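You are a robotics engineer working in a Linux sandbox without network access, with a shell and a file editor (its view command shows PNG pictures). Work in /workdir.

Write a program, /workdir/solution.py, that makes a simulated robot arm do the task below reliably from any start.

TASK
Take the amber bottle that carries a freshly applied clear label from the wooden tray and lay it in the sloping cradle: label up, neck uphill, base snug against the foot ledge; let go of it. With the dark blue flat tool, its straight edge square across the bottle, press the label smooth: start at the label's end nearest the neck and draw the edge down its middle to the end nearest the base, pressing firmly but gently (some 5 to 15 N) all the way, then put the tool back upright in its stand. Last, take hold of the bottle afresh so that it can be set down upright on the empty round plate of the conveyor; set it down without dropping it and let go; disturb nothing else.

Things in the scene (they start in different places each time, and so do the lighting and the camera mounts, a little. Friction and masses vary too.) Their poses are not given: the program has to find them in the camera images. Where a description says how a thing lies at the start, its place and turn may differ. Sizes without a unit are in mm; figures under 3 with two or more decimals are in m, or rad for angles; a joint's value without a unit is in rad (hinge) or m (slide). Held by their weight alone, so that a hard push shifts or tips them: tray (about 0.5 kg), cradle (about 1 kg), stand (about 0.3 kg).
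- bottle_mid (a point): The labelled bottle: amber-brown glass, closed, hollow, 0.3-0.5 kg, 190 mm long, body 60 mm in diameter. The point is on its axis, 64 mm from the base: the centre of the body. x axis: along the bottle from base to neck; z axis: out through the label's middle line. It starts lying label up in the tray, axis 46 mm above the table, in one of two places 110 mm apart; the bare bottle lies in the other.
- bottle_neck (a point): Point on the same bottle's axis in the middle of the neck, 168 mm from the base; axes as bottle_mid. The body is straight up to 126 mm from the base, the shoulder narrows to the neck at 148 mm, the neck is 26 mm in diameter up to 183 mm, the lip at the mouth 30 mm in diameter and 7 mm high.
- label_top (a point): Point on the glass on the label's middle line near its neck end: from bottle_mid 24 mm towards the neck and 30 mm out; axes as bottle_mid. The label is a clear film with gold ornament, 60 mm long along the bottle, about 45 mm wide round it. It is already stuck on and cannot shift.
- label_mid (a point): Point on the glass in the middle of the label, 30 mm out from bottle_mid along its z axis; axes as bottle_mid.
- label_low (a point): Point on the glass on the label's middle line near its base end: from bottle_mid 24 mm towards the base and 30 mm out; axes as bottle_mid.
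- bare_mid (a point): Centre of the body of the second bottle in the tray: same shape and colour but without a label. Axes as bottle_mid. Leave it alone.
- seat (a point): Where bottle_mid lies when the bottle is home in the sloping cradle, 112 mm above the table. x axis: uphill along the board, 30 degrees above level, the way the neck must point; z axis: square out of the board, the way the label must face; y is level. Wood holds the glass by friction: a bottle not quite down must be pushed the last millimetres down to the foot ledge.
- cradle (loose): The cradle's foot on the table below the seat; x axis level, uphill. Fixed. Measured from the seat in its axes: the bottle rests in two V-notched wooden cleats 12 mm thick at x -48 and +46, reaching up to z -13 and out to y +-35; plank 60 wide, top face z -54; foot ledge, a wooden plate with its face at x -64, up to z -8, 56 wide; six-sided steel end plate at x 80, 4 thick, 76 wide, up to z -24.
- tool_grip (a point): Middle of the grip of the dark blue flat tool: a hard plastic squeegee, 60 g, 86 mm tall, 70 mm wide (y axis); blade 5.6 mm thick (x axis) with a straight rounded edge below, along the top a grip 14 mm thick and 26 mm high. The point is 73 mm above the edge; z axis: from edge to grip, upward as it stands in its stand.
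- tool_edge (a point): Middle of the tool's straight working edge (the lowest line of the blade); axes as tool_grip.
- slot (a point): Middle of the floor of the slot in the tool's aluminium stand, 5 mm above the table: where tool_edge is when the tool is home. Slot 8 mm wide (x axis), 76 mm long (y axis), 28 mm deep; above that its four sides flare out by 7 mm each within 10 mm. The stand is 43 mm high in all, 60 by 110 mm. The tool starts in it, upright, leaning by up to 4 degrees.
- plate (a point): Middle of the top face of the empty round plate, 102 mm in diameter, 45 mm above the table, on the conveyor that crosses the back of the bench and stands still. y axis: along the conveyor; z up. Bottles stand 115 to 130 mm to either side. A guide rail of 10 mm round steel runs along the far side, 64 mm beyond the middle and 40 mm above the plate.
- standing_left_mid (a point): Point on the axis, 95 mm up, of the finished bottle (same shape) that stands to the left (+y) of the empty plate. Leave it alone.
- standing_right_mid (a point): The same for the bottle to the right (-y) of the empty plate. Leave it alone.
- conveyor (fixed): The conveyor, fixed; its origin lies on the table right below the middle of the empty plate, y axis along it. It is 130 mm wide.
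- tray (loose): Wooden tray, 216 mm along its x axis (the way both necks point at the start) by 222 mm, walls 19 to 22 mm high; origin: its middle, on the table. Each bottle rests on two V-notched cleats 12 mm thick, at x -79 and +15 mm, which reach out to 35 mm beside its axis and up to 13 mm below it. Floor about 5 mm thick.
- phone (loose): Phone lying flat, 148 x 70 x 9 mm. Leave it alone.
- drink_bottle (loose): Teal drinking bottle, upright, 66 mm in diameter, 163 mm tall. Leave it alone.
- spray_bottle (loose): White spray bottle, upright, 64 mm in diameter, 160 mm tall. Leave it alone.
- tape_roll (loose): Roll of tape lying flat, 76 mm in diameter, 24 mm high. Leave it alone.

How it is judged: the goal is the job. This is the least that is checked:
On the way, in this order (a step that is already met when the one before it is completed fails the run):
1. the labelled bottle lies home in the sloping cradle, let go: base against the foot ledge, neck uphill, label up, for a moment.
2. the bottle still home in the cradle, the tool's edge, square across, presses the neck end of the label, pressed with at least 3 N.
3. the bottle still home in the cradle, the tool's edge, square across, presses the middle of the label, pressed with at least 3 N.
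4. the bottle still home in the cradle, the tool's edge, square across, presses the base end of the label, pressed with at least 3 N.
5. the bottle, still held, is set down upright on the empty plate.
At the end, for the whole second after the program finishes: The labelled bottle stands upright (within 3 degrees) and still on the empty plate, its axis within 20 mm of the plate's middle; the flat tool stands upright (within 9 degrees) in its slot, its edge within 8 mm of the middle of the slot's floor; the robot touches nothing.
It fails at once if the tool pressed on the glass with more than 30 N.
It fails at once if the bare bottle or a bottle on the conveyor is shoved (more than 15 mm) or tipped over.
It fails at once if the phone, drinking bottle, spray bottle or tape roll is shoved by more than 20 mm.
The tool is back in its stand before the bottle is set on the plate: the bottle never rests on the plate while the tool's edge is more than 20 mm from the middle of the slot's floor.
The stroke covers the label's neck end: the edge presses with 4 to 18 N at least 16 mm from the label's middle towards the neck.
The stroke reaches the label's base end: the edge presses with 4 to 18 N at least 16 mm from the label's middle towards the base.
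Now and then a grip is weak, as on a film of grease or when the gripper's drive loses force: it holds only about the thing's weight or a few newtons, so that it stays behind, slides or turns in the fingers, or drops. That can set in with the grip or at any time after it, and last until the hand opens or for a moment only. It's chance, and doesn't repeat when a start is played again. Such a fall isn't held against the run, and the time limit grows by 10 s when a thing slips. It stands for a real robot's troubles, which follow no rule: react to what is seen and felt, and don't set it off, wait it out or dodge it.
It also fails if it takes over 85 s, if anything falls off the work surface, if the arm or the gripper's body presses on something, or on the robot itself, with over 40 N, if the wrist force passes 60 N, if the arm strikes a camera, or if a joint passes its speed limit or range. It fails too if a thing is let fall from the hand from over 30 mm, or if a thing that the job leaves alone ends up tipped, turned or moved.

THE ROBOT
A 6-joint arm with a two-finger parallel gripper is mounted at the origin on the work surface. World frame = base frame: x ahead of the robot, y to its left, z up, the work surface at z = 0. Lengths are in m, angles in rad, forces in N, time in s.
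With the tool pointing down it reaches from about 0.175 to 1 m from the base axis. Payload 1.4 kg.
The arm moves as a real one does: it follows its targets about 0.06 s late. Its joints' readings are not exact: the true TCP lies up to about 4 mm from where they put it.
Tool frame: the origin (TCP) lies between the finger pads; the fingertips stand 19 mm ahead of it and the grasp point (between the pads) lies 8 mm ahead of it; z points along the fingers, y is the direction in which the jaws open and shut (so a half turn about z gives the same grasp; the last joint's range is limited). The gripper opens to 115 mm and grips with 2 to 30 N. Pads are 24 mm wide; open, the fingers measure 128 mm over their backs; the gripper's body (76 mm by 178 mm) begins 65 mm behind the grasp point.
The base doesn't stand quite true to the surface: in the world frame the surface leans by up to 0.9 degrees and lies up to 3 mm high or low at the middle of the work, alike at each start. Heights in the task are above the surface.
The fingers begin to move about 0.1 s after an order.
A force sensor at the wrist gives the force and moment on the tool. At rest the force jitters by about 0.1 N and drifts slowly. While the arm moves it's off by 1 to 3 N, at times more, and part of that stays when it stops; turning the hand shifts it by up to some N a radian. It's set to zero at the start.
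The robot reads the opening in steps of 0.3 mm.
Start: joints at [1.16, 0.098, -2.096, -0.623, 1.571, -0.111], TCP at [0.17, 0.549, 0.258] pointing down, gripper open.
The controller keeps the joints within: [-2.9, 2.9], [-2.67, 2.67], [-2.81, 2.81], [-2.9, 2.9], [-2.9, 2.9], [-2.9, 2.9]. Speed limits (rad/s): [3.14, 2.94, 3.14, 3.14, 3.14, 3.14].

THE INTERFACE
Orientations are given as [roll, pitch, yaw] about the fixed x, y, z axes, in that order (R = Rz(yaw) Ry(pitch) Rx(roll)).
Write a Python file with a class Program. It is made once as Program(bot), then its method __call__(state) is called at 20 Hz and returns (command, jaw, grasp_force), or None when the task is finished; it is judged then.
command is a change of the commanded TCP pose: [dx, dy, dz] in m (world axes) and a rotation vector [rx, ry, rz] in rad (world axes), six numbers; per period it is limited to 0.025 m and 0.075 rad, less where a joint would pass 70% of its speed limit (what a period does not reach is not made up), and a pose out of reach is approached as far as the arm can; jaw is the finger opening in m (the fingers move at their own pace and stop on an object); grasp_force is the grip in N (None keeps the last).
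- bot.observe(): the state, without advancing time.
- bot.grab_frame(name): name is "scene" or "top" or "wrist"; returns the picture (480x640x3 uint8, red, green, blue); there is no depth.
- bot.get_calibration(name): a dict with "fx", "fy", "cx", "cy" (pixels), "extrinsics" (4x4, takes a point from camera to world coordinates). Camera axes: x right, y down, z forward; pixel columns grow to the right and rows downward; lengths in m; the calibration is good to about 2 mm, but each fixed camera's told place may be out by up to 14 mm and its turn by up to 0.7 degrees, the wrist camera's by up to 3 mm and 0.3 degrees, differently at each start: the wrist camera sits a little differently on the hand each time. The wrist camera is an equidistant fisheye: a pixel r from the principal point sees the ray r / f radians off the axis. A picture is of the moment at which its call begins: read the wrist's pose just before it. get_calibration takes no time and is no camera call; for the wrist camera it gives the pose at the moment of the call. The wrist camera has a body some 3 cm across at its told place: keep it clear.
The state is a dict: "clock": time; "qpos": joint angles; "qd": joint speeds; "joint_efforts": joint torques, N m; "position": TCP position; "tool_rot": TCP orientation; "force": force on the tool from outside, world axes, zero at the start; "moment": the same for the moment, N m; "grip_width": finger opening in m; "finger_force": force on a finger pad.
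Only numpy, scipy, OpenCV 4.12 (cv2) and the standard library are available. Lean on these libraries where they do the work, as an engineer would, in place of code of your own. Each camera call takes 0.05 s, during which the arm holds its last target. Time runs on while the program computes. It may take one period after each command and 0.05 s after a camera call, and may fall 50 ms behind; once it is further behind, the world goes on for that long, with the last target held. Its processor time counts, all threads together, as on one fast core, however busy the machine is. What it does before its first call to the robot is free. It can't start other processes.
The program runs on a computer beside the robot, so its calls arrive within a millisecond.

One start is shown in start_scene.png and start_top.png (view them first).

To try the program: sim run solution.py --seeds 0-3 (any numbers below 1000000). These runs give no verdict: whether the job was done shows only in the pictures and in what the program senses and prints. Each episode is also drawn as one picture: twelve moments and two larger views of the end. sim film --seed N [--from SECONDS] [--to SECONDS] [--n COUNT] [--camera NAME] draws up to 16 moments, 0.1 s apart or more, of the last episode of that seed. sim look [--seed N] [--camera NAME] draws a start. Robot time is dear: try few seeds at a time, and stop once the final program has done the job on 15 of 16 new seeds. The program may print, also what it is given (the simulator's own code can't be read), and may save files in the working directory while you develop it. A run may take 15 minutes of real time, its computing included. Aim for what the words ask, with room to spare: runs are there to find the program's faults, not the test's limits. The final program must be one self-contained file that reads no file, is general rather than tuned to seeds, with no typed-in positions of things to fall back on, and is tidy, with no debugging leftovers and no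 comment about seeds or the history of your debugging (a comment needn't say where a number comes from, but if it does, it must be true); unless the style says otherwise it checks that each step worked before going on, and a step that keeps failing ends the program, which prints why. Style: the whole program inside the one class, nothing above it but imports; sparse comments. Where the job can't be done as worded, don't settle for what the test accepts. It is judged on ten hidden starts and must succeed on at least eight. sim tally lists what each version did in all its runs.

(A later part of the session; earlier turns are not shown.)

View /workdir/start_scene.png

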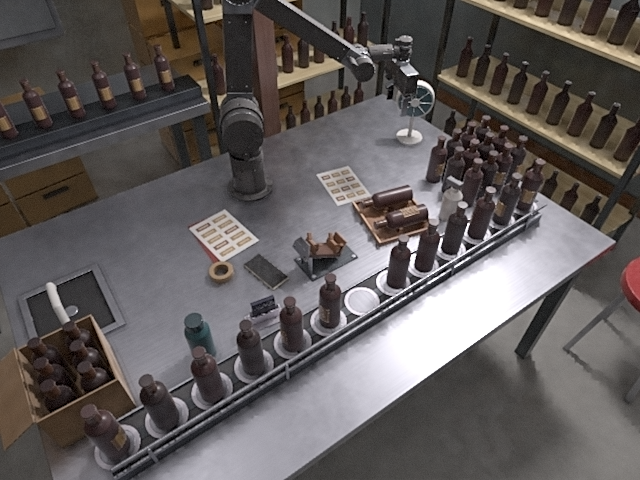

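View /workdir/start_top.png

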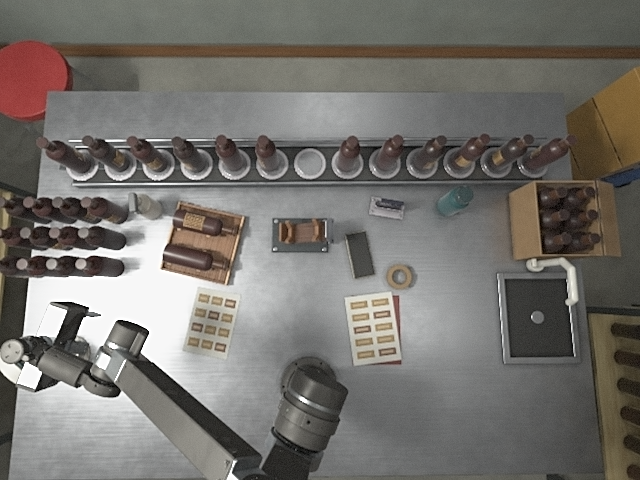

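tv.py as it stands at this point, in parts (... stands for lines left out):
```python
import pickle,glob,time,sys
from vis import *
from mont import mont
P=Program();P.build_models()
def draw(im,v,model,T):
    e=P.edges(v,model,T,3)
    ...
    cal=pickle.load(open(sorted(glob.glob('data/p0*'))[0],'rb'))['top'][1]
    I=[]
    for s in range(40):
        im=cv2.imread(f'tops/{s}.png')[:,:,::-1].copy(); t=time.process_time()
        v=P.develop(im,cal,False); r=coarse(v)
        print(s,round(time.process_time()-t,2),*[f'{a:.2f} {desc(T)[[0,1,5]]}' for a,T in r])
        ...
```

```bash
cd /workdir; cp solution.py v1.py; cat > solution.py <<'E'
import cv2
import numpy as np
from collections import Counter
from itertools import product
from types import SimpleNamespace
from scipy.optimize import least_squares
from scipy.spatial.transform import Rotation


class Program:
    """Lays the labelled bottle in the cradle, smooths its label and stands it on the conveyor.

    The job is a generator that yields one command per period. Poses are 4x4 matrices."""

    PERIOD = 0.05
    SLOPE = np.pi / 6
    GRIP = 30.0
    PRESS = 9.0
    BALANCE = 0.016
    TRIES = 4

    class Trouble(Exception):
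        """A step went wrong and may be tried again."""

    def __init__(self, bot):
        self.bot = bot
        self.build_models()
        self.state = bot.observe()
        self.target = self.hand
        self.jaw = 0.09
        self.held_width = None
        self.seat = self.slot = None
        self.in_tray = self.stowed = True
        self.loaded = self.smoothed = self.delivered = False
        self.job = self.run()

    def __call__(self, state):
        self.state = state
        try:
            return next(self.job), self.jaw, self.GRIP
        except StopIteration:
            print("Done.")
        except self.Trouble as why:
            print(f"Giving up: {why}")
        return None

    # ---- the job ----

    def run(self):
        self.survey()
        failures = Counter()
        while not self.delivered:
            if self.seat is None:
                step = self.inspect_cradle
            elif not self.stowed:
                step = self.recover_tool
            elif not self.loaded:
                step = self.load_cradle
            else:
                step = self.deliver if self.smoothed else self.smooth_label
            try:
                yield from step()
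            except self.Trouble as why:
                print(f"{self.state['clock']:.1f} s, {step.__name__}: {why}")
                failures[step] += 1
                yield from self.disengage()
                if failures[step] >= self.TRIES:
                    raise self.Trouble(f"{step.__name__} failed {self.TRIES} times, last because {why}")

    def require(self, condition, complaint):
        if not condition:
            raise self.Trouble(complaint)

    def survey(self):
        """Rough places from the overhead camera."""
        top = self.look("top")

        def find(name, height, tests, angles, avoid=(), middle=0.44, reach=(0.17, 0.46), least=0.35):
            score, T = self.search(top, self.pose(middle, 0, height), reach, 0.005, tests, angles, avoid)
            self.require(score > least, f"cannot see the {name}")
            return T

        self.bottle = find("labelled bottle", 0.07, self.LABEL_TESTS + self.GLASS_TESTS, range(0, 360, 10))
        self.bottle[2, 3] = 0.046
        self.cradle = find("cradle", 0.075, self.CRADLE_TESTS, range(-180, 0, 10))
        self.plate = find("empty plate", 0.045, self.RIM_TESTS + self.GAP_TESTS, [0], middle=0.65)
        taken = [(self.cradle, 0.11), (self.bottle, 0.2)]
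        self.tool = find("tool", 0.085, self.GRIP_TESTS, range(-90, 90, 10), taken, reach=(0.14, 0.46))
        self.drink = find("drinking bottle", 0.09, self.TEAL_TESTS, [0], reach=(0.2, 0.65), least=0)

    def inspect_cradle(self):
        view = yield from self.view_from_above(self.cradle, self.heading(self.cradle) + np.pi, 0.22)
        _, T = self.search(view, self.cradle, (0.045, 0.045), 0.002, self.CRADLE_TESTS, range(-15, 16, 3))
        self.cradle = T
        T, agree = self.fit([view], self.CRADLE, self.level(T, 0.112), (8, 8, 3, 0.1, 0.1, 4), self.WIDE)
        self.require(agree > 0.6, "cannot make out the cradle")
        self.cradle, self.seat = T, T @ self.pose(pitch=-self.SLOPE)

    def refit_cradle(self, view, bottle):
        model = self.hidden_by(self.CRADLE, self.cradle, self.BOTTLE, bottle)
        T, agree = self.fit([view], model, self.cradle, (3, 3, 1, 0.1, 0.1, 1))
        if agree > 0.5:
            self.cradle, self.seat = T, T @ self.pose(pitch=-self.SLOPE)

    def inspect_tray(self):
        view = yield from self.view_from_above(self.bottle, self.heading(self.bottle) + np.pi, 0.2)
        plane = self.pose(z=0.02) @ self.bottle
        _, T = self.search(view, plane, (0.05, 0.15), 0.003, self.LABEL_TESTS + self.GLASS_TESTS, range(-15, 16, 3))
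        self.bottle, agree = self.fit([view], self.BOTTLE, self.level(T, 0.046), (8, 8, 3, 8, 0.3, 4), self.WIDE)
        _, T = self.search(view, T, (0.02, 0.13), 0.004, self.GLASS_TESTS, [0], [(self.bottle, 0.08)])
        self.bare = self.level(T, 0.046)
        self.require(agree > 0.6, "cannot make out the bottle in the tray")

    def find_bottle(self):
        """Looks where the bottle last was, then all over the bench."""
        view = yield from self.view_from_above(self.bottle, self.nearest_yaw(self.bottle), 0.23)
        for guess in (self.bottle, self.seat @ self.pose(roll=self.roll(self.bottle))):
            T, agree = self.fit_bottle([view], [guess])
            if agree > 0.75 and self.gap(T, self.bare) > 0.04:
                self.bottle = T
                return
        overview = yield from self.overview()
        avoid = [(self.bare, 0.045)]
        for _ in range(2):
            _, T = self.search(overview, *self.bench(0.05), 0.005, self.GLASS_TESTS, range(0, 360, 10), avoid)
            yaw = self.nearest_yaw(T)
            views = [(yield from self.view_from_above(T @ self.pose(y=y), yaw, 0.24)) for y in (-0.03, 0.03)]
            guesses = [self.seat]
            for z in (0.03, 0.05, 0.09):
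                plane = self.level(T, z)
                angles = np.add.outer([0, 180], range(-20, 21, 5)).ravel()
                _, S = self.search(views[1], plane, (0.045, 0.045), 0.003, self.GLASS_TESTS, angles, avoid)
                guesses += [S @ self.pose(pitch=p) for p in ([0] if z == 0.03 else [-0.3, 0, 0.3])]
            S, agree = self.fit_bottle(views, guesses)
            if agree > 0.55 and self.gap(S, self.bare) > 0.04:
                self.bottle = S
                return
            avoid.append((T, 0.05))
        raise self.Trouble("cannot find the bottle")

    def load_cradle(self):
        if self.in_tray:
            yield from self.inspect_tray()
        else:
            yield from self.find_bottle()
        self.in_tray = False
        lying = self.facing(self.bottle, (0, 0, 1))
        roll = 0.0 if self.smoothed else self.roll(self.bottle)
        options = [(lying @ self.pose(self.BALANCE + x, 0, z, r, p) @ self.pose(roll=np.pi, yaw=yaw),
                    0.2 * abs(x) + 0.3 * z + 0.008 * abs(p) + 0.006 * abs(r - roll) + 0.002 * (yaw == 0))
                   for x, z, r, p, yaw in product((0, -0.02, 0.02), (0, 0.008), np.radians(range(-45, 46, 15)),
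                                                  np.radians((0, -20, 20)), (np.pi, 0))]
        grasp = self.choose(options, 0.08, self.obstacles("bare", "tool", "cradle"))
        held = yield from self.take_bottle(grasp, lying[:3, 2])

        def place(x, z):
            turns = sorted(np.radians(range(-180, 180, 3)), key=abs)
            square = self.facing(held, (0, 0, -1)) if self.smoothed else held
            poses = (self.seat @ self.pose(x, 0, z, r) @ np.linalg.inv(square) for r in turns)
            return next((T for T in poses if self.workable(T) and abs(T[2, 1]) < 0.65), None)

        self.require(place(0, 0) is not None, "the bottle lies badly in the fingers")
        downhill = (np.linalg.inv(self.cradle) @ self.target)[0, 3] < -0.1
        height = 0.15 if downhill else 0.25
        hover = place(0.02, 0.025)
        yield from self.move(self.raised(self.target, height), self.raised(place(0.03, 0.06), height), hover, speed=0.3)
        held, view = self.check_bottle(held)
        self.refit_cradle(view, self.hand @ held)
        self.require(place(0, 0) is not None, "the bottle turned in the fingers")
        yield from self.move(place(0.006, 0.006), speed=0.08)
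        yield from self.tare()
        # The cradle slides easily: touch the ledge lightly, then keep the load upright.
        axes = self.seat[:3, :3]
        yield from self.feel(axes, (-0.008, 0, 0), (None, None, None), 1.0, 0.014)
        yield from self.feel(axes, (0, 0, -0.008), (0.8, 0, None), 2.2, 0.014)
        for _ in range(8):
            yield from self.comply(axes, (0, 0, 0), (2.5, 0, 3.5))
        self.bottle = self.hand @ held
        yield from self.release(0.085)
        yield from self.verify_home()

    def verify_home(self):
        eye = self.seat @ self.pose(0.0, 0, 0.09) @ self.pose(y=-0.011, roll=np.pi, yaw=np.pi)
        if self.target[0, 1] < 0:
            eye = self.seat @ self.pose(-0.03, 0, 0.13) @ self.pose(y=0.011, roll=np.pi)
        yield from self.move(self.target @ self.pose(z=-0.06), eye)
        view = self.look()
        self.bottle, agree = self.fit_bottle([view], [self.bottle])
        self.require(agree > 0.5, "the bottle is not in the cradle")
        self.refit_cradle(view, self.bottle)
        miss = np.linalg.inv(self.seat) @ self.bottle
        self.require(np.hypot(*miss[1:3, 0]) < 0.07 and abs(miss[1, 3]) < 0.004, "the bottle lies askew in the cradle")
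        self.require(self.smoothed or miss[0, 3] < 0.003, "the bottle is not down on the ledge")
        self.require(self.smoothed or abs(self.roll(self.bottle)) < np.radians(9), "the label does not face up")
        self.loaded = True

    def inspect_stand(self):
        """Finds the tool and its stand; tells whether the one is in the other."""
        rough = self.tool if self.slot is None else self.level(self.slot, 0.085)
        yaw = self.nearest_yaw(rough @ self.pose(yaw=np.pi / 2))
        view = yield from self.view_from_above(rough, yaw, 0.22)
        reach = 0.045 if self.slot is None else 0.016
        score, T = self.search(view, rough, (reach, reach), 0.002, self.GRIP_TESTS, range(-21, 22, 3))
        tool, seen = self.fit([view], self.TOOL, self.level(T, 0.078), (5, 5, 2, 0.3, 0.3, 4))
        starts = [self.level(tool, 0.005) @ self.pose(x) for x in (0, -0.005, 0.005)]
        starts += [] if self.slot is None else [self.slot]
        slot, agree = self.best_fit([view], self.STAND, starts, (3, 4, 1.5, 0.1, 0.1, 3), (8, 5, 3), enough=0.9)
        if self.slot is None:
            self.drink[:2, 3] += tool[:2, 3] - rough[:2, 3]
        self.tool = tool
        if agree > 0.5:
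            self.slot = slot
        return score > 0.55 and seen > 0.4 and agree > 0.5 and self.gap(tool, slot) < 0.011

    def smooth_label(self):
        self.require((yield from self.inspect_stand()), "cannot make out the tool in its stand")
        home = self.level(self.slot, 0.078)
        home = home @ self.pose(y=(np.linalg.inv(home) @ self.tool)[1, 3])
        options = []
        for lean, side in product(np.radians((0, -8, 8, -16, 16, -24, 24)), (1, -1)):
            T = home @ self.pose(z=0.005, roll=lean) @ self.pose(roll=np.pi, yaw=side * np.pi / 2)
            options.append((T, 0.015 * abs(lean) + 0.002 * abs(self.coordinates(T)[5] - np.pi / 2)))
        grasp = self.choose(options, 0.036, self.obstacles("bottle"))
        self.jaw = 0.036
        yield from self.move(self.raised(grasp, 0.22), self.pose(z=0.03) @ grasp, grasp)
        yield from self.close(0.014)
        self.stowed = False
        held = np.linalg.inv(self.hand) @ self.level(self.hand @ np.linalg.inv(grasp) @ home, 0.078)
        self.tool_grasp, _ = self.in_hand(self.look(), self.TOOL, held, (2, 2, 0.5, 0.3, 0.1, 0.3))
        yield from self.move(self.pose(z=0.018) @ self.target, speed=0.1)
        if self.tool_slipped(self.look()) or self.state["finger_force"] < self.GRIP / 2:
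            yield from self.stow_tool(held)
            raise self.Trouble("the grip on the tool is weak")
        complaint = yield from self.stroke(held)
        self.smoothed = complaint is None
        yield from self.stow_tool(held)
        self.require(self.smoothed, complaint)

    def stroke(self, held):
        """Draws the edge down the label; returns what went wrong, if anything did."""
        bottle = self.level(self.bottle, self.seat[2, 3], self.heading(self.seat)) @ self.pose(pitch=-self.SLOPE)
        spin = min((0, np.pi), key=lambda a: abs(self.coordinates(bottle @ self.pose(yaw=a) @ np.linalg.inv(held))[5]))
        at = lambda x, z: bottle @ self.pose(x, 0, 0.103 + z, yaw=spin) @ np.linalg.inv(held)
        yield from self.move(self.raised(self.target, 0.31), self.raised(at(0.029, 0.05), 0.31), at(0.029, 0.012))
        view = self.look()
        if self.tool_slipped(view):
            return "the tool slipped in the fingers"
        tool = self.hand @ self.tool_grasp
        seen, agree = self.fit([view], self.hidden_by(self.BOTTLE, self.bottle, self.TOOL, tool), self.bottle,
                               (4, 4, 2, 3, 0.3, 0.5))
        if agree < 0.4:
            self.loaded = False
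            return "the bottle is no longer home"
        # Label and tool are in the same picture, so the camera's own error cancels.
        shift = bottle[:3, 0] @ ((seen - bottle) - (tool - self.hand @ held))[:3, 3]
        bottle = bottle @ self.pose(shift)
        yield from self.move(at(0.029, 0.006), speed=0.05)
        yield from self.tare()
        axes = bottle[:3, :3]
        edge = lambda: (np.linalg.inv(bottle) @ self.hand @ held)[:3, 3] - (0, 0, 0.103)
        complaint = None
        while (yield from self.comply(axes, (0, 0, -0.008), (None, None, None)))[2] < 1.5 and edge()[2] > -0.005:
            pass
        touch, pressing = edge()[2], False
        for period in range(120):
            force = yield from self.comply(axes, (-0.022 if pressing else -0.003, 0, 0), (None, None, self.PRESS))
            pressing |= force[2] > 0.8 * self.PRESS
            if touch <= -0.005 or edge()[2] < touch - 0.0025 or (force[2] < 5 if pressing else period > 25):
                complaint = "the tool gave way under the pressure"
            if complaint or edge()[0] < -0.026:
                break
        yield from self.move(at(edge()[0] - 0.002, 0.03), speed=0.1)
        return complaint

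    def tool_in_hand(self, view):
        grasp = self.tool_grasp
        starts = [grasp @ self.pose(roll=a) for a in np.radians((0, -10, 10, -20, 20, -32, 32))]
        T, agree = self.best_fit([view], self.BLADE, [self.hand @ S for S in starts], (0.2, 1, 3, 8, 0.05, 0.05))
        return np.linalg.inv(grasp) @ np.linalg.inv(self.hand) @ T, agree

    def tool_slipped(self, view):
        T, agree = self.in_hand(view, self.TOOL, self.tool_grasp, (0.5, 8, 0.3, 0.1, 0.1, 0.1), self.WIDE)
        return agree < 0.4 or self.gap(T, self.tool_grasp) > 0.002

    def stow_tool(self, held):
        home = self.level(self.slot, 0.078)
        at = lambda z: home @ self.pose(z=z) @ np.linalg.inv(held)
        if self.gap(self.target, at(0)) > 0.04:
            yield from self.move(self.raised(self.target, 0.31), self.raised(at(0), 0.31), at(0.06))
            view = self.look()
            if self.tool_slipped(view):
                held = held @ self.tool_in_hand(view)[0]
            yield from self.move(at(0.045), speed=0.1)
        yield from self.tare()
        height = lambda: (self.hand @ held)[2, 3] - 0.078
        while height() > -0.005:
            force = yield from self.comply(np.eye(3), (0, 0, -0.04 if height() > 0.012 else -0.012), (0, 0, None))
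            if force[2] > (3 if height() > 0.012 else 1.5):
                break
        yield from self.step(self.pose(z=0.001) @ self.target)
        self.require(height() < 0.03, "the tool does not enter its slot")
        yield from self.release(0.036)
        yield from self.move(self.raised(self.target, 0.15), rest=False)
        self.stowed = yield from self.inspect_stand()
        self.require(self.stowed, "the tool is not in its stand")

    def recover_tool(self):
        self.stowed = yield from self.inspect_stand()
        self.require(self.stowed, "the tool is not in its stand")

    def inspect_plate(self):
        view = yield from self.view_from_above(self.pose(-0.06) @ self.plate, np.pi / 3, 0.29)
        _, T = self.search(view, self.plate, (0.045, 0.045), 0.002, self.RIM_TESTS, [0])
        T, agree = self.fit([view], self.PLATE, T, (8, 8, 2, 0.1, 0.1, 0.01), self.WIDE)
        self.require(agree > 0.6, "cannot make out the plate")
        self.plate = T

    def deliver(self):
        self.jaw = 0.085
        yield from self.inspect_plate()
        view = yield from self.view_from_above(self.bottle, self.heading(self.seat) + np.pi, 0.24)
        self.loaded = False
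        self.bottle, agree = self.fit([view], self.BOTTLE, self.bottle, (4, 4, 2, 5, 0.3, 1))
        self.require(agree > 0.5, "the bottle is not in the cradle")
        # Gripped aslant, the bottle stands upright with the hand reaching back over the rail.
        slant = self.pose(self.BALANCE, pitch=self.SLOPE) @ self.pose(roll=np.pi, yaw=np.pi)
        grasp = self.facing(self.bottle, (0, 0, 1)) @ slant
        held = yield from self.take_bottle(grasp, self.seat[:3, :3] @ (0.2, 0, 1))
        standing = self.level(self.plate, yaw=np.pi) @ self.pose(z=0.064, pitch=-np.pi / 2)
        at = lambda z: self.pose(z=z) @ standing @ np.linalg.inv(self.facing(held, (0, 0, -1)))
        try:
            yield from self.move(self.raised(self.target, 0.24), self.pose(-0.12) @ at(0.13), at(0.13), speed=0.3)
            held, _ = self.check_bottle(held)
            yield from self.move(at(0.07), at(0.025), speed=0.2)
            yield from self.set_down(held, standing)
        except self.Trouble as why:
            if self.gap(self.target, at(0)) > 0.05:
                raise
            print(f"{self.state['clock']:.1f} s, over the plate: {why}")
            yield from self.disengage()
            self.require((yield from self.verify_standing(standing, 0.04)), why)
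            grasp = self.facing(self.bottle, (1, 0, 0)) @ slant
            yield from self.move(self.pose(0.015, 0, 0.02) @ grasp, speed=0.2)
            held = yield from self.take_bottle(grasp, (0, 0, 1), approach=0)
            yield from self.set_down(held, standing)
        self.require((yield from self.verify_standing(standing, 0.015)), "the bottle does not stand on the plate")
        self.delivered = True

    def set_down(self, held, standing):
        held, _ = self.check_bottle(held)
        yield from self.move(self.pose(z=0.007) @ standing @ np.linalg.inv(self.facing(held, (0, 0, -1))), speed=0.08)
        yield from self.tare()
        yield from self.feel(np.eye(3), (0, 0, -0.01), (None, None, None), 2.0, 0.016)
        for _ in range(8):
            yield from self.comply(np.eye(3), (0, 0, 0), (0, 0, 5))
        self.bottle = self.hand @ held
        yield from self.release(0.09)

    def verify_standing(self, standing, tolerance):
        eye = self.pose(0.02, 0, 0.13) @ standing @ self.pose(self.BALANCE, pitch=self.SLOPE) @ self.pose(roll=np.pi, yaw=np.pi)
        yield from self.move(self.pose(0.015, 0, 0.01) @ self.target, eye, speed=0.25)
        T, agree = self.fit_bottle([self.look()], [self.bottle, standing], (6, 6, 3, 10, 2, 2))
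        if agree > 0.5 and T[2, 0] > np.cos(0.07) and self.gap(T, standing) < tolerance:
            self.bottle = T
            return True
        return False

    # ---- grasping ----

    def take_bottle(self, grasp, lift, approach=0.06):
        """Grips the bottle, lifts it a little and checks that it came along; returns its pose in the hand."""
        self.jaw = 0.08
        above = grasp @ self.pose(z=-approach)
        if approach and abs(self.coordinates(grasp)[5] - self.coordinates(self.target)[5]) > 0.6:
            yield from self.move(self.raised(above, 0.23), rest=False)
        yield from self.move(above, grasp, speed=0.25)
        yield from self.close(0.06)
        before, _ = self.check_bottle(np.linalg.inv(self.hand) @ self.bottle)
        yield from self.move(self.pose(*np.multiply(lift, 0.012)) @ self.target, speed=0.08)
        held, _ = self.check_bottle(before)
        slip = np.linalg.inv(before) @ held
        self.require(np.linalg.norm(slip[:3, 3]) < 0.004 and np.hypot(*slip[1:3, 0]) < 0.06
                     and self.state["finger_force"] > self.GRIP / 2, "the grip on the bottle is weak")
        return held

    def check_bottle(self, held):
        view = self.look()
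        square = self.facing(held, (0, 0, -1))
        starts = [square @ self.pose(x, pitch=p) for x, p in product((0, -0.012, -0.025, -0.04), (0, -0.25, 0.25))]
        starts = [self.hand @ S for S in starts]
        turn = np.linalg.inv(square) @ held
        model = dict(self.BOTTLE, label=self.apply(turn, self.BOTTLE["label"]))
        T, agree = self.best_fit([view], model, starts, (6, 1.5, 5, 6, 4, 0.3), enough=0.6)
        self.require(agree > 0.35, "cannot see the bottle in the fingers")
        self.bottle = T @ turn
        return np.linalg.inv(self.hand) @ self.bottle, view

    def close(self, width):
        self.jaw = 0.0
        widths = []
        while len(widths) < 6 or (np.ptp(widths[-3:]) > 0.0004 and len(widths) < 40):
            yield from self.step(self.target)
            widths.append(self.state["grip_width"])
        self.require(abs(widths[-1] - width) < 0.004, f"the fingers closed to {1000 * widths[-1]:.0f} mm")
        self.held_width = widths[-1]

    def release(self, opening):
        self.held_width, self.jaw = None, opening
        for _ in range(30):
            yield from self.step(self.target, limit=np.inf)
            if self.state["grip_width"] > opening - 0.005:
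                break

    def disengage(self):
        """After trouble: puts down whatever is still between the fingers, opens them and rises."""
        self.held_width = None
        yield from self.settle(limit=np.inf)
        self.target = self.hand
        if self.jaw == 0:
            width = np.inf
            while width - self.state["grip_width"] > 0.0004:
                width = self.state["grip_width"]
                for _ in range(2):
                    yield from self.step(self.target, limit=np.inf)
            yield from self.tare(limit=np.inf)
            while self.state["grip_width"] > 0.003 and self.target[2, 3] > 0.03 and self.state["force"][2] < 4:
                if (yield from self.comply(np.eye(3), (0, 0, -0.035), (None, None, None), limit=np.inf))[2] > 2:
                    break
            yield from self.release(np.clip(self.state["grip_width"] + 0.025, 0.036, 0.09))
        yield from self.move(self.raised(self.target, 0.23 if self.target[2, 2] < -0.7 else 0.27), limit=np.inf)
        self.jaw = 0.09

    def obstacles(self, *names):
        """Balls (x, y, z, radius) that cover the tall things and the named ones."""
        balls = lambda T, rows: np.c_[self.apply(T, np.array(rows)[:, :3] / 1000), np.array(rows)[:, 3] / 1000]
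        bottle = [(x, 0, 0, 31) for x in range(-40, 61, 20)] + [(x, 0, 0, 17) for x in (90, 105, 118)]
        things = [balls(self.level(self.drink, 0), [(0, 0, z, 38) for z in (30, 65, 100)] + [(0, 0, 140, 30)]),
                  balls(self.plate, [(0, y, z, r) for y in range(-800, 800, 25)
                                     for z, r in ((0, 62), (60, 35), (105, 35), (172, 20))])]
        if "bottle" in names:
            things.append(balls(self.bottle, bottle))
        if "bare" in names:
            things.append(balls(self.bare, bottle))
        if "tool" in names:
            things.append(balls(self.level(self.tool, 0), [(0, y, z, 18) for y in (-25, 0, 25) for z in (25, 50, 78)]))
        if "cradle" in names:
            things.append(balls(self.seat, [(x, y, z, 12) for x in (-66, -48, 46, 80) for y in (-24, 0, 24)
                                            for z in (-24, -48)] + [(x, y, -64, 12) for x in (-20, 0, 20) for y in (-20, 20)]))
        return np.vstack(things)

    def choose(self, options, opening, obstacles):
        """The cheapest of the (hand pose, cost) options, given the room that each leaves round the hand."""
        finger = 500 * opening + 5
        middles = np.array([(0, 0, -110), (64, 11, -131), (0, finger, -20), (0, -finger, -20)]) / 1000
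        halves = np.array([(38, 89, 53), (20, 20, 20), (12, 5, 39), (12, 5, 39)]) / 1000
        tips = self.box((-12, 12), (-finger - 2, finger + 2), (19,))

        def cost(option):
            T, extra = option
            if not self.workable(T):
                return np.inf
            outside = np.abs(self.apply(np.linalg.inv(T), obstacles[:, :3])[:, None] - middles) - halves
            room = (np.linalg.norm(np.maximum(outside, 0), axis=2) - obstacles[:, 3:]).min(axis=0)
            room = np.r_[room, self.apply(T, tips)[:, 2].min()]
            return extra + np.maximum(np.array([0.025, 0.025, 0.008, 0.008, 0.007]) - room, 0) @ (1, 1, 3, 3, 3)

        best = min(options, key=cost)
        self.require(cost(best) < 0.09, "there is no room for the hand")
        return best[0]

    def workable(self, T):
        """Whether the last joint has the range and the wrist stays well above the bench."""
        bearing = np.arctan2(T[1, 3], T[0, 3])
        outward = T[:2, 2] @ (np.cos(bearing), np.sin(bearing))
        return abs(self.coordinates(T)[5] - bearing) < 2.55 and outward < 0.45 and T[2, 2] < -0.45

    def nearest_yaw(self, T):
        """The hand's yaw along the x axis of T, either way round, nearest to its usual quarter turn left."""
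        return (self.heading(T) + 0.5) % np.pi - 0.5

    # ---- motion ----

    @property
    def hand(self):
        return self.pose(*self.state["position"], *self.state["tool_rot"])

    def step(self, target, limit=17):
        turn = Rotation.from_matrix(target[:3, :3] @ self.target[:3, :3].T).as_rotvec()
        command = np.r_[target[:3, 3] - self.target[:3, 3], turn]
        self.target = target
        yield command
        if self.held_width:
            self.require(self.state["grip_width"] > self.held_width - 0.004, "it slid out of the fingers")
        self.require(np.linalg.norm(self.state["force"]) < limit, "the hand ran into something")

    def move(self, *poses, speed=0.35, rest=True, limit=17):
        """Passes through the poses with rounded corners and stops at the last."""
        knots = np.array([self.coordinates(T) for T in (self.target, *poses)])
        legs = np.diff(knots, axis=0)
        times = np.maximum(np.linalg.norm(legs[:, :3], axis=1) / speed, np.linalg.norm(legs[:, 3:], axis=1) / 1.25)
        times = np.r_[0, np.cumsum(np.maximum(times, np.minimum(3 * times, 0.3)) + 1e-6)]
        # Smoothing over about one sway of the arm keeps it from overshooting.
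        window = np.convolve(np.ones(10 if rest and times[-1] > 0.3 else 5), np.ones(3))
        ticks = np.arange(2 - len(window), times[-1] / self.PERIOD + len(window)) * self.PERIOD
        path = np.stack([np.convolve(np.interp(ticks, times, c), window / window.sum(), "valid") for c in knots.T], 1)
        for point in path:
            yield from self.step(self.from_coordinates(point), limit)
        if rest:
            yield from self.settle(limit)
            behind = np.abs(self.coordinates(self.hand) - knots[-1])
            if behind[:3].max() > 0.007 or behind[3:].max() > 0.03:
                # The controller dropped part of the path at a joint's speed limit.
                self.target = self.hand
                yield from self.move(poses[-1], speed=speed / 2, rest=False, limit=limit)
                yield from self.settle(limit)

    def view_from_above(self, T, yaw, height):
        """Brings the wrist camera over a place, clear of everything on the bench, and takes a picture."""
        goal = self.level(T, height, yaw) @ self.pose(-0.064, 0.011, roll=np.pi)
        if self.gap(goal, self.target) < 0.08:
            yield from self.move(goal)
        else:
            yield from self.move(self.raised(self.target, 0.235), self.raised(goal, 0.235), goal, speed=0.45)
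        return self.look()

    def overview(self):
        self.jaw = 0.115
        return (yield from self.view_from_above(self.pose(self.plate[0, 3] - 0.17), 0.0, 0.42))

    def bench(self, height):
        """Plane and reach for a search of the bench in front of the conveyor."""
        return self.pose(self.plate[0, 3] - 0.28, 0, height), (0.2, 0.5)

    def settle(self, limit=17):
        for _ in range(8):
            yield from self.step(self.target, limit)
            if np.abs(self.state["qd"]).max() < 0.02:
                break

    def tare(self, limit=17):
        forces = []
        for _ in range(3):
            yield from self.step(self.target, limit)
            forces.append(self.state["force"])
        self.zero = np.mean(forces, axis=0)

    def comply(self, axes, velocity, wanted, limit=24):
        """One period at a velocity, giving way along the axes for which a force is wanted."""
        force = (self.state["force"] - self.zero) @ axes
        give = [0 if w is None else np.clip(4e-5 * (f - w), -4e-4, 4e-4) for f, w in zip(force, wanted)]
        yield from self.step(self.pose(*(axes @ (np.multiply(velocity, self.PERIOD) + give))) @ self.target, limit)
        return (self.state["force"] - self.zero) @ axes

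    def feel(self, axes, velocity, wanted, threshold, reach):
        """Moves until a force opposes the motion, then takes back the lead of the target over the arm."""
        speed = np.linalg.norm(velocity)
        for _ in range(int(reach / speed / self.PERIOD)):
            force = yield from self.comply(axes, velocity, wanted)
            if -force @ velocity / speed > threshold:
                yield from self.comply(axes, np.multiply(velocity, -1.5), wanted)
                return
        raise self.Trouble("no contact where one was expected")

    # ---- geometry ----

    @staticmethod
    def pose(x=0.0, y=0.0, z=0.0, roll=0.0, pitch=0.0, yaw=0.0):
        T = np.eye(4)
        T[:3, :3] = Rotation.from_euler("xyz", [roll, pitch, yaw]).as_matrix()
        T[:3, 3] = x, y, z
        return T

    @staticmethod
    def apply(T, points):
        return np.asarray(points) @ T[:3, :3].T + T[:3, 3]

    @staticmethod
    def box(x, y, z):
        return np.array(list(product(x, y, z))) / 1000

    @staticmethod
    def heading(T):
        return np.arctan2(T[1, 0], T[0, 0])

    @staticmethod
    def roll(T):
        return np.arctan2(T[2, 1], T[2, 2])

    @staticmethod
    def gap(A, B):
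        return np.linalg.norm((A - B)[:2, 3])

    def level(self, T, z=None, yaw=None):
        return self.pose(*T[:2, 3], T[2, 3] if z is None else z, yaw=self.heading(T) if yaw is None else yaw)

    def raised(self, T, z):
        return self.pose(z=max(0.0, z - T[2, 3])) @ T

    def facing(self, T, direction):
        """T rolled about its x axis until its z axis is nearest to the direction."""
        _, y, z = np.asarray(direction) @ T[:3, :3]
        return T @ self.pose(roll=np.arctan2(-y, z))

    def coordinates(self, T):
        """Place, lean and yaw of the hand. Paths straight in these never wind up the last joint."""
        back = -T[:3, 2]
        lean = np.array([-back[1], back[0], 0]) / np.sinc(np.arccos(np.clip(back[2], -1, 1)) / np.pi)
        return np.r_[T[:3, 3], lean[:2], self.heading(Rotation.from_rotvec(-lean).as_matrix() @ T[:3, :3])]

    def from_coordinates(self, c):
        T = self.pose(*c[:3], roll=np.pi, yaw=c[5])
        T[:3, :3] = Rotation.from_rotvec([c[3], c[4], 0]).as_matrix() @ T[:3, :3]
        return T

    # ---- what the things look like ----

    def build_models(self):
        """A model lists convex parts as (corners, material, rank); a part hides those of no higher rank.
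        A template lists tests (material, rectangle with more of it, rectangle with less), in mm."""
        turn = np.linspace(0, 2 * np.pi, 40, endpoint=False)
        ring = lambda x, r: np.c_[np.full(40, x), r * np.sin(turn), r * np.cos(turn)] / 1000
        body = np.vstack([ring(*p) for p in ((-64, 28), (-62, 30.2), (62, 30.2), (70, 27.5), (78, 21))])
        arc = np.linspace(-0.8, 0.8, 9)
        arc = np.r_[arc, arc[::-1]]
        self.GLASS = dict(parts=[(body, "glass", 1), (np.vstack([ring(84, 13), ring(126, 14)]), None, 1)])
        self.BOTTLE = dict(self.GLASS, label=0.0304 * np.c_[np.repeat([1, -1], 9), np.sin(arc), np.cos(arc)])

        wood = [np.array([(x + dx, side * y, z) for dx in (-6, 6)
                          for y, z in ((29.4, -13), (35, -18.6), (12, -30.4), (18, -36))]) / 1000
                for x in (-48, 46) for side in (-1, 1)]
        wood += [self.box((-72, -64), (-28, 28), (-54, -8)), self.box((-64, 78), (-30, 30), (-60, -54))]
        sloped = lambda corners: self.apply(self.pose(pitch=-self.SLOPE), corners)
        self.CRADLE = dict(parts=[(sloped(p), "wood", 1) for p in wood] + [
            (sloped(self.box((74, 82), (-38, 38), (-70, -24))), None, 1),
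            (self.box((-85, 95), (-55, 55), (-107, -106)), "any", 0)])

        top = (self.box((-6.5, 6.5), (-34, 34), (12.5, 13)), "blue", 2)
        grip, blade = self.box((-7, 7), (-35, 35), (-13, 13)), self.box((-2.8, 2.8), (-35, 35), (-73, -13))
        self.TOOL = dict(parts=[top, (grip, None, 1), (blade, None, 1)])
        self.BLADE = dict(parts=[top, (grip, None, 1), (blade, "any", 1)])
        self.STAND = dict(parts=[(self.box((-30, 30), (-55, 55), (-1, 0)), "any", 1)])
        self.PLATE = dict(parts=[(ring(0, 51)[:, [1, 2, 0]], "light", 1)])

        label, front, rear, behind = (-26, 26, -16, 16), (36, 64, -24, 24), (-60, -36, -24, 24), (-82, -69, -24, 24)
        self.LABEL_TESTS = [("gold", label, front), ("gold", label, rear)]
        self.GLASS_TESTS = [("glass", part, (*part[:2], s * 35, s * 48)) for part in (front, rear) for s in (-1, 1)]
        self.GLASS_TESTS += [("glass", rear, behind), ("glass", (64, 78, -16, 16), behind),
                             ("wood", (90, 120, -9, 9), (-120, -90, -9, 9))]
        self.CRADLE_TESTS = [("wood", (*x, -25, 25), (*x, s * 40, s * 55)) for x in ((-50, 10), (10, 75)) for s in (-1, 1)]
        self.CRADLE_TESTS += [("wood", (-55, -30, -25, 25), (-85, -68, -25, 25)),
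                              ("wood", (50, 75, -25, 25), (95, 110, -25, 25))]
        self.GRIP_TESTS = [("blue", (-6, 6, -32, 32), (s * 16, s * 28, -32, 32)) for s in (-1, 1)]
        self.GRIP_TESTS += [("blue", (-6, 6, s * 12, s * 32), (-6, 6, s * 44, s * 58)) for s in (-1, 1)]
        self.GRIP_TESTS += [("plain", (-16, 16, -36, 36), None)]
        self.RIM_TESTS = [("light", (a * 24, a * 33, b * 24, b * 33), (a * 39, a * 47, b * 42, b * 60))
                          for a in (-1, 1) for b in (-1, 1)]
        self.GAP_TESTS = [(kind, (-30, 30, -30, 30), (-30, 40, s * 100, s * 145))
                          for kind in ("plain", "light") for s in (-1, 1)]
        self.TEAL_TESTS = [("teal", (-28, 28, -28, 28), None)]

    def hidden_by(self, model, T, other, place):
        relative = np.linalg.inv(T) @ place
        return dict(model, parts=model["parts"] + [(self.apply(relative, p), None, 9) for p, _, _ in other["parts"]])

    # ---- vision ----

    WIDE = (16, 9, 5, 3)

    def look(self, camera="wrist"):
        self.state = self.bot.observe()
        cal = self.bot.get_calibration(camera)
        return self.develop(self.bot.grab_frame(camera), cal, camera == "wrist")

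    @staticmethod
    def develop(image, cal, fisheye):
        """Splits a picture into white-balanced redness, yellowness and log brightness."""
        r, g, b = cv2.split(cv2.GaussianBlur(image.astype(np.float32), (0, 0), 0.8) + 4)
        tint = np.stack([(c[:400:8, ::8] / g[:400:8, ::8]).ravel() for c in (r, b)], 1)
        tint = np.median(tint[(np.abs(tint - 1) < 0.12).all(1)], axis=0)
        level = 0.5 * g + 0.3 * np.median(g[:400:8, ::8])
        layers = cv2.merge([(r / tint[0] - g) / level, (g - b / tint[1]) / level, cv2.log(g)])
        return SimpleNamespace(image=image, cal=cal, fisheye=fisheye, layers=layers,
                               eye=cal["extrinsics"][:3, 3], to_camera=np.linalg.inv(cal["extrinsics"]))

    def project(self, view, points):
        p = self.apply(view.to_camera, points)
        r = np.hypot(p[..., 0], p[..., 1]) + 1e-9
        scale = np.arctan2(r, p[..., 2]) / r if view.fisheye else 1 / p[..., 2]
        k = view.cal
        return p[..., :2] * scale[..., None] * (k["fx"], k["fy"]) + (k["cx"], k["cy"])

    @staticmethod
    def sample(view, pixels):
        return cv2.remap(view.layers, pixels.astype(np.float32), None, cv2.INTER_LINEAR,
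                         borderMode=cv2.BORDER_REPLICATE)

    @staticmethod
    def shade(layers, kind):
        """How much each pixel looks like a material; a clear difference is about 1."""
        red, yellow, light = layers[..., 0], layers[..., 1], layers[..., 2]
        if kind == "wood":
            return np.clip(red + yellow, 0, 0.6) / 0.4
        if kind == "gold":
            return np.clip(yellow, 0, 0.45) / 0.25
        if kind == "glass":
            return np.clip(red - 1.5 * np.abs(yellow), 0, 0.3) / 0.18
        if kind == "blue":
            return np.clip(np.minimum(red + 0.05, 0) - yellow, 0, 0.3) / 0.25 - light / 0.8
        if kind == "plain":
            return 1 - np.clip(np.abs(red), 0, 0.3) / 0.15
        if kind == "teal":
            return np.clip(-red, 0, 0.3) / 0.3
        return light / 0.5

    def search(self, view, plane, reach, step, tests, angles, avoid=()):
        """Score (at most 1) and pose of a template's best match in the given plane."""
        u, v = (np.arange(-r, r + step / 2, step) for r in reach)
        corners = lambda r: np.array([(r[0], r[2]), (r[1], r[2]), (r[1], r[3]), (r[0], r[3])]) / 1000 / step
        size = 1 + int(max(np.linalg.norm(corners(r), axis=1).max() for t in tests for r in t[1:] if r))
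        pad = lambda w: w[0] + step * np.arange(-size, len(w) + size)
        grid = self.apply(plane, np.stack(np.broadcast_arrays(pad(u)[None], pad(v)[:, None], 0.0), -1))
        layers = self.sample(view, self.project(view, grid))
        maps = {t[0]: self.shade(layers, t[0]).astype(np.float32) for t in tests}
        places = grid[size:-size, size:-size, :2]
        barred = sum(np.linalg.norm(places - T[:2, 3], axis=2) < radius for T, radius in avoid)

        def kernel(rect, turn):
            if rect is None:
                return 0
            mask = np.zeros((2 * size + 1,) * 2, np.uint8)
            cv2.fillPoly(mask, [np.int32(16 * (corners(rect) @ turn.T + size))], 1, shift=4)
            return mask / np.float32(mask.sum())

        best = (-np.inf, None)
        for angle in np.radians(angles):
            turn = self.pose(yaw=angle)[:2, :2]
            score = np.zeros(places.shape[:2]) - barred
            for kind, more, less in tests:
                contrast = cv2.matchTemplate(maps[kind], kernel(more, turn) - kernel(less, turn), cv2.TM_CCORR)
                score += (1 - np.exp(-2 * np.maximum(contrast, -0.3))) / len(tests)
            _, peak, _, (i, j) = cv2.minMaxLoc(score)
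            if peak > best[0]:
                best = peak, plane @ self.pose(u[i], v[j], yaw=angle)
        return best

    def outline(self, view, model, T):
        """Visible outline of a model: points, points a little further along it, and materials."""
        def flat(points):
            p = self.apply(view.to_camera @ T, points)
            return np.float32(1000 * p[:, :2] / np.maximum(p[:, 2:], 0.01))

        hulls = [(p[cv2.convexHull(flat(p), returnPoints=False)[:, 0]], kind, rank) for p, kind, rank in model["parts"]]
        loops = hulls + ([(model["label"], "gold", 2)] if "label" in model else [])
        points, ahead, kinds = [], [], []
        for n, (loop, kind, rank) in enumerate(loops):
            if kind is None:
                continue
            if cv2.contourArea(flat(loop), oriented=True) < 0:
                loop = loop[::-1]
            loop = np.vstack([loop, loop[:1]])
            path = np.r_[0, np.cumsum(np.linalg.norm(np.diff(loop, axis=0), axis=1))]
            s = np.arange(0.001, path[-1] - 0.001, 0.002 if path[-1] < 0.2 else 0.003)
            p, q = (np.stack([np.interp(t, path, c) for c in loop.T], 1) for t in (s, s + 0.0005))
            covers = [flat(h) for m, (h, _, r) in enumerate(hulls) if m != n and r >= rank]
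            seen = np.array([all(cv2.pointPolygonTest(c, xy, True) < -3 for c in covers) for xy in flat(p).tolist()])
            if kind == "gold":
                seen &= self.faces(view, T, p)
            pixels = self.project(view, self.apply(T, p))
            seen &= ((pixels > 4) & (pixels < (635, 395 if view.fisheye else 475))).all(1)
            points.append(p[seen])
            ahead.append(q[seen])
            kinds += [kind] * seen.sum()
        return np.vstack(points), np.vstack(ahead), np.array(kinds)

    def faces(self, view, T, points):
        """Which points on the bottle's body are turned to the camera."""
        ray = self.apply(np.linalg.inv(T), view.eye) - points
        return (ray[..., 1:] * points[..., 1:]).sum(-1) > 0.3 * 0.03 * np.linalg.norm(ray, axis=-1)

    def edges(self, view, model, T, window):
        """Looks across the model's outline for the strongest edge of the right material."""
        points, ahead, kinds = self.outline(view, model, T)
        if len(points) < 10:
            return None
        pixels = self.project(view, self.apply(T, points))
        along = self.project(view, self.apply(T, ahead)) - pixels
        normals = along[:, ::-1] * (1, -1) / np.linalg.norm(along, axis=1, keepdims=True)
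        offsets = np.arange(-window - 8, window + 8.1, 0.5)
        layers = self.sample(view, pixels[:, None] + offsets[:, None] * normals[:, None])
        band = lambda p, a, b: np.mean([p[:, 16 + k:len(offsets) - 16 + k] for k in range(a, b + 1)], axis=0)
        drop = lambda p: band(p, -3, -1) - band(p, 1, 3)
        strength = np.zeros((len(points), len(offsets) - 32))
        for kind in set(kinds):
            rows = kinds == kind
            profile = self.shade(layers[rows], kind)
            if kind == "glass":
                # The rim mirrors its surroundings: take any sharp edge with glass on its inner side only.
                inside = band(profile, -16, -6)
                gate = np.clip(2 * inside, 0, 1) * np.clip(1 - band(profile, 2, 8) / (inside + 0.05), 0, 1)
                strength[rows] = gate * (0.3 + 4 * np.linalg.norm(drop(layers[rows]) * (1.5, 1.5, 1), axis=2))
            else:
                strength[rows] = 6 * np.abs(drop(profile)) if kind == "any" else 2 * drop(profile)
        shifts = offsets[16:-16]
        pick = np.argmax(strength * (1 - 0.4 * (shifts / window) ** 2), axis=1)
        return SimpleNamespace(view=view, points=points, normals=normals, offset=shifts[pick],
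                               target=pixels + shifts[pick, None] * normals,
                               weight=np.clip(strength[np.arange(len(pick)), pick] / 0.3, 0, 1),
                               lengthwise=np.argmax(np.abs(ahead - points), axis=1) == 0)

    def fit(self, views, model, start, spread, windows=(12, 7, 4, 3)):
        """Pose that lays the model's outline on the edges seen, and the share of the outline that agrees.
        spread is the expected error of the start along and about its own axes, in mm and degrees."""
        spread = np.array(spread) * np.repeat([0.001, np.pi / 180], 3)
        placed = lambda x: start @ self.pose(*(x * spread))

        def misses(x):
            T = placed(x)
            return np.concatenate([((self.project(e.view, self.apply(T, e.points)) - e.target) * e.normals).sum(1)
                                   for e in found])

        def cost(x):
            miss = misses(x)
            return np.r_[0.25 * weight * miss / np.sqrt(1 + (4 * miss / window) ** 2), x]

        x = np.zeros(6)
        for window in windows:
            found = [e for e in (self.edges(v, model, placed(x), window) for v in views) if e]
            if not found:
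                return start, 0.0
            weight = np.concatenate([e.weight for e in found])
            x = least_squares(cost, x, max_nfev=6).x
        good = (np.abs(misses(x)) < 2) & (weight > 0.4)
        lengthwise = np.concatenate([e.lengthwise for e in found])
        return placed(x), min(good[rows].sum() / max(rows.sum(), 4) for rows in (lengthwise, ~lengthwise))

    def best_fit(self, views, model, starts, spread, windows=(12, 7, 4, 3), enough=0.85):
        best = starts[0], 0.0
        for start in starts:
            best = max(best, self.fit(views, model, start, spread, windows), key=lambda result: result[1])
            if best[1] > enough:
                break
        return best

    def in_hand(self, view, model, held, spread, windows=(12, 7, 4, 3)):
        T, agree = self.fit([view], model, self.hand @ held, spread, windows)
        return np.linalg.inv(self.hand) @ T, agree

    def fit_bottle(self, views, starts, spread=(8, 8, 6, 10, 4, 5)):
        """Fits the bottle wherever its label may be."""
        starts = [self.facing(S, views[0].eye - S[:3, 3]) for S in starts]
        T, _ = self.best_fit(views, self.GLASS, starts, spread, self.WIDE)
        rolls = np.radians(np.arange(-180, 180, 4))
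        skin = 0.03 * np.stack(np.broadcast_arrays(np.linspace(-0.7, 0.7, 7), -np.sin(rolls)[:, None],
                                                   np.cos(rolls)[:, None]), -1)
        gold = sum(((self.shade(self.sample(v, self.project(v, self.apply(T, skin))), "gold") - 0.45)
                    * self.faces(v, T, skin)).mean(1) for v in views)
        covered = np.cos(rolls[:, None] - rolls) > np.cos(0.8)
        roll = rolls[np.argmax(covered @ gold - 0.01 * np.cos(rolls))]
        return self.fit(views, self.BOTTLE, T @ self.pose(roll=roll), spread, (8, 5, 3))
E
cat > t3.py <<'E'
from tv import *
E
sed -i 's/^from vis import \*/from solution import */; s/^P=Program();P.build_models()/P=Program.__new__(Program);P.build_models()/' tv.py
cat > ts.py <<'E'
import pickle,glob,time
from solution import *
from show import desc
from mont import mont
P=Program.__new__(Program);P.build_models()
cal=pickle.load(open(sorted(glob.glob('data/p0*'))[0],'rb'))['top'][1]
I=[];S=P.search
for s in range(40):
    im=cv2.imread(f'tops/{s}.png')[:,:,::-1].copy(); sc=[]
    def search(*a): r=S(*a); sc.append(round(r[0],2)); return r
    P.search=search; P.look=lambda c:P.develop(im,cal,False); v=P.look(0); P.survey(); print(s,sc,end='; ')
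    for T in (P.bottle,P.cradle,P.plate,P.tool,P.drink):
        p=np.int32(P.project(v,P.apply(T,[[0,0,0],[.06,0,0]])));cv2.circle(im,p[0],3,(0,255,0),-1);cv2.line(im,p[0],p[1],(0,255,0))
    I.append(im[120:310,130:500])
mont(I,5)
E
python3 ts.py
```

View /workdir/m.png

```text
Traceback (most recent call last):
  File "/workdir/ts.py", line 2, in <module>
    from solution import *
  File "/workdir/solution.py", line 127
    views = [(yield from self.view_from_above(T @ self.pose(y=y), yaw, 0.24)) for y in (-0.03, 0.03)]
              ^^^^^^^^^^^^^^^^^^^^^^^^^^^^^^^^^^^^^^^^^^^^^^^^^^^^^^^^^^^^^^
SyntaxError: 'yield' inside list comprehension
```

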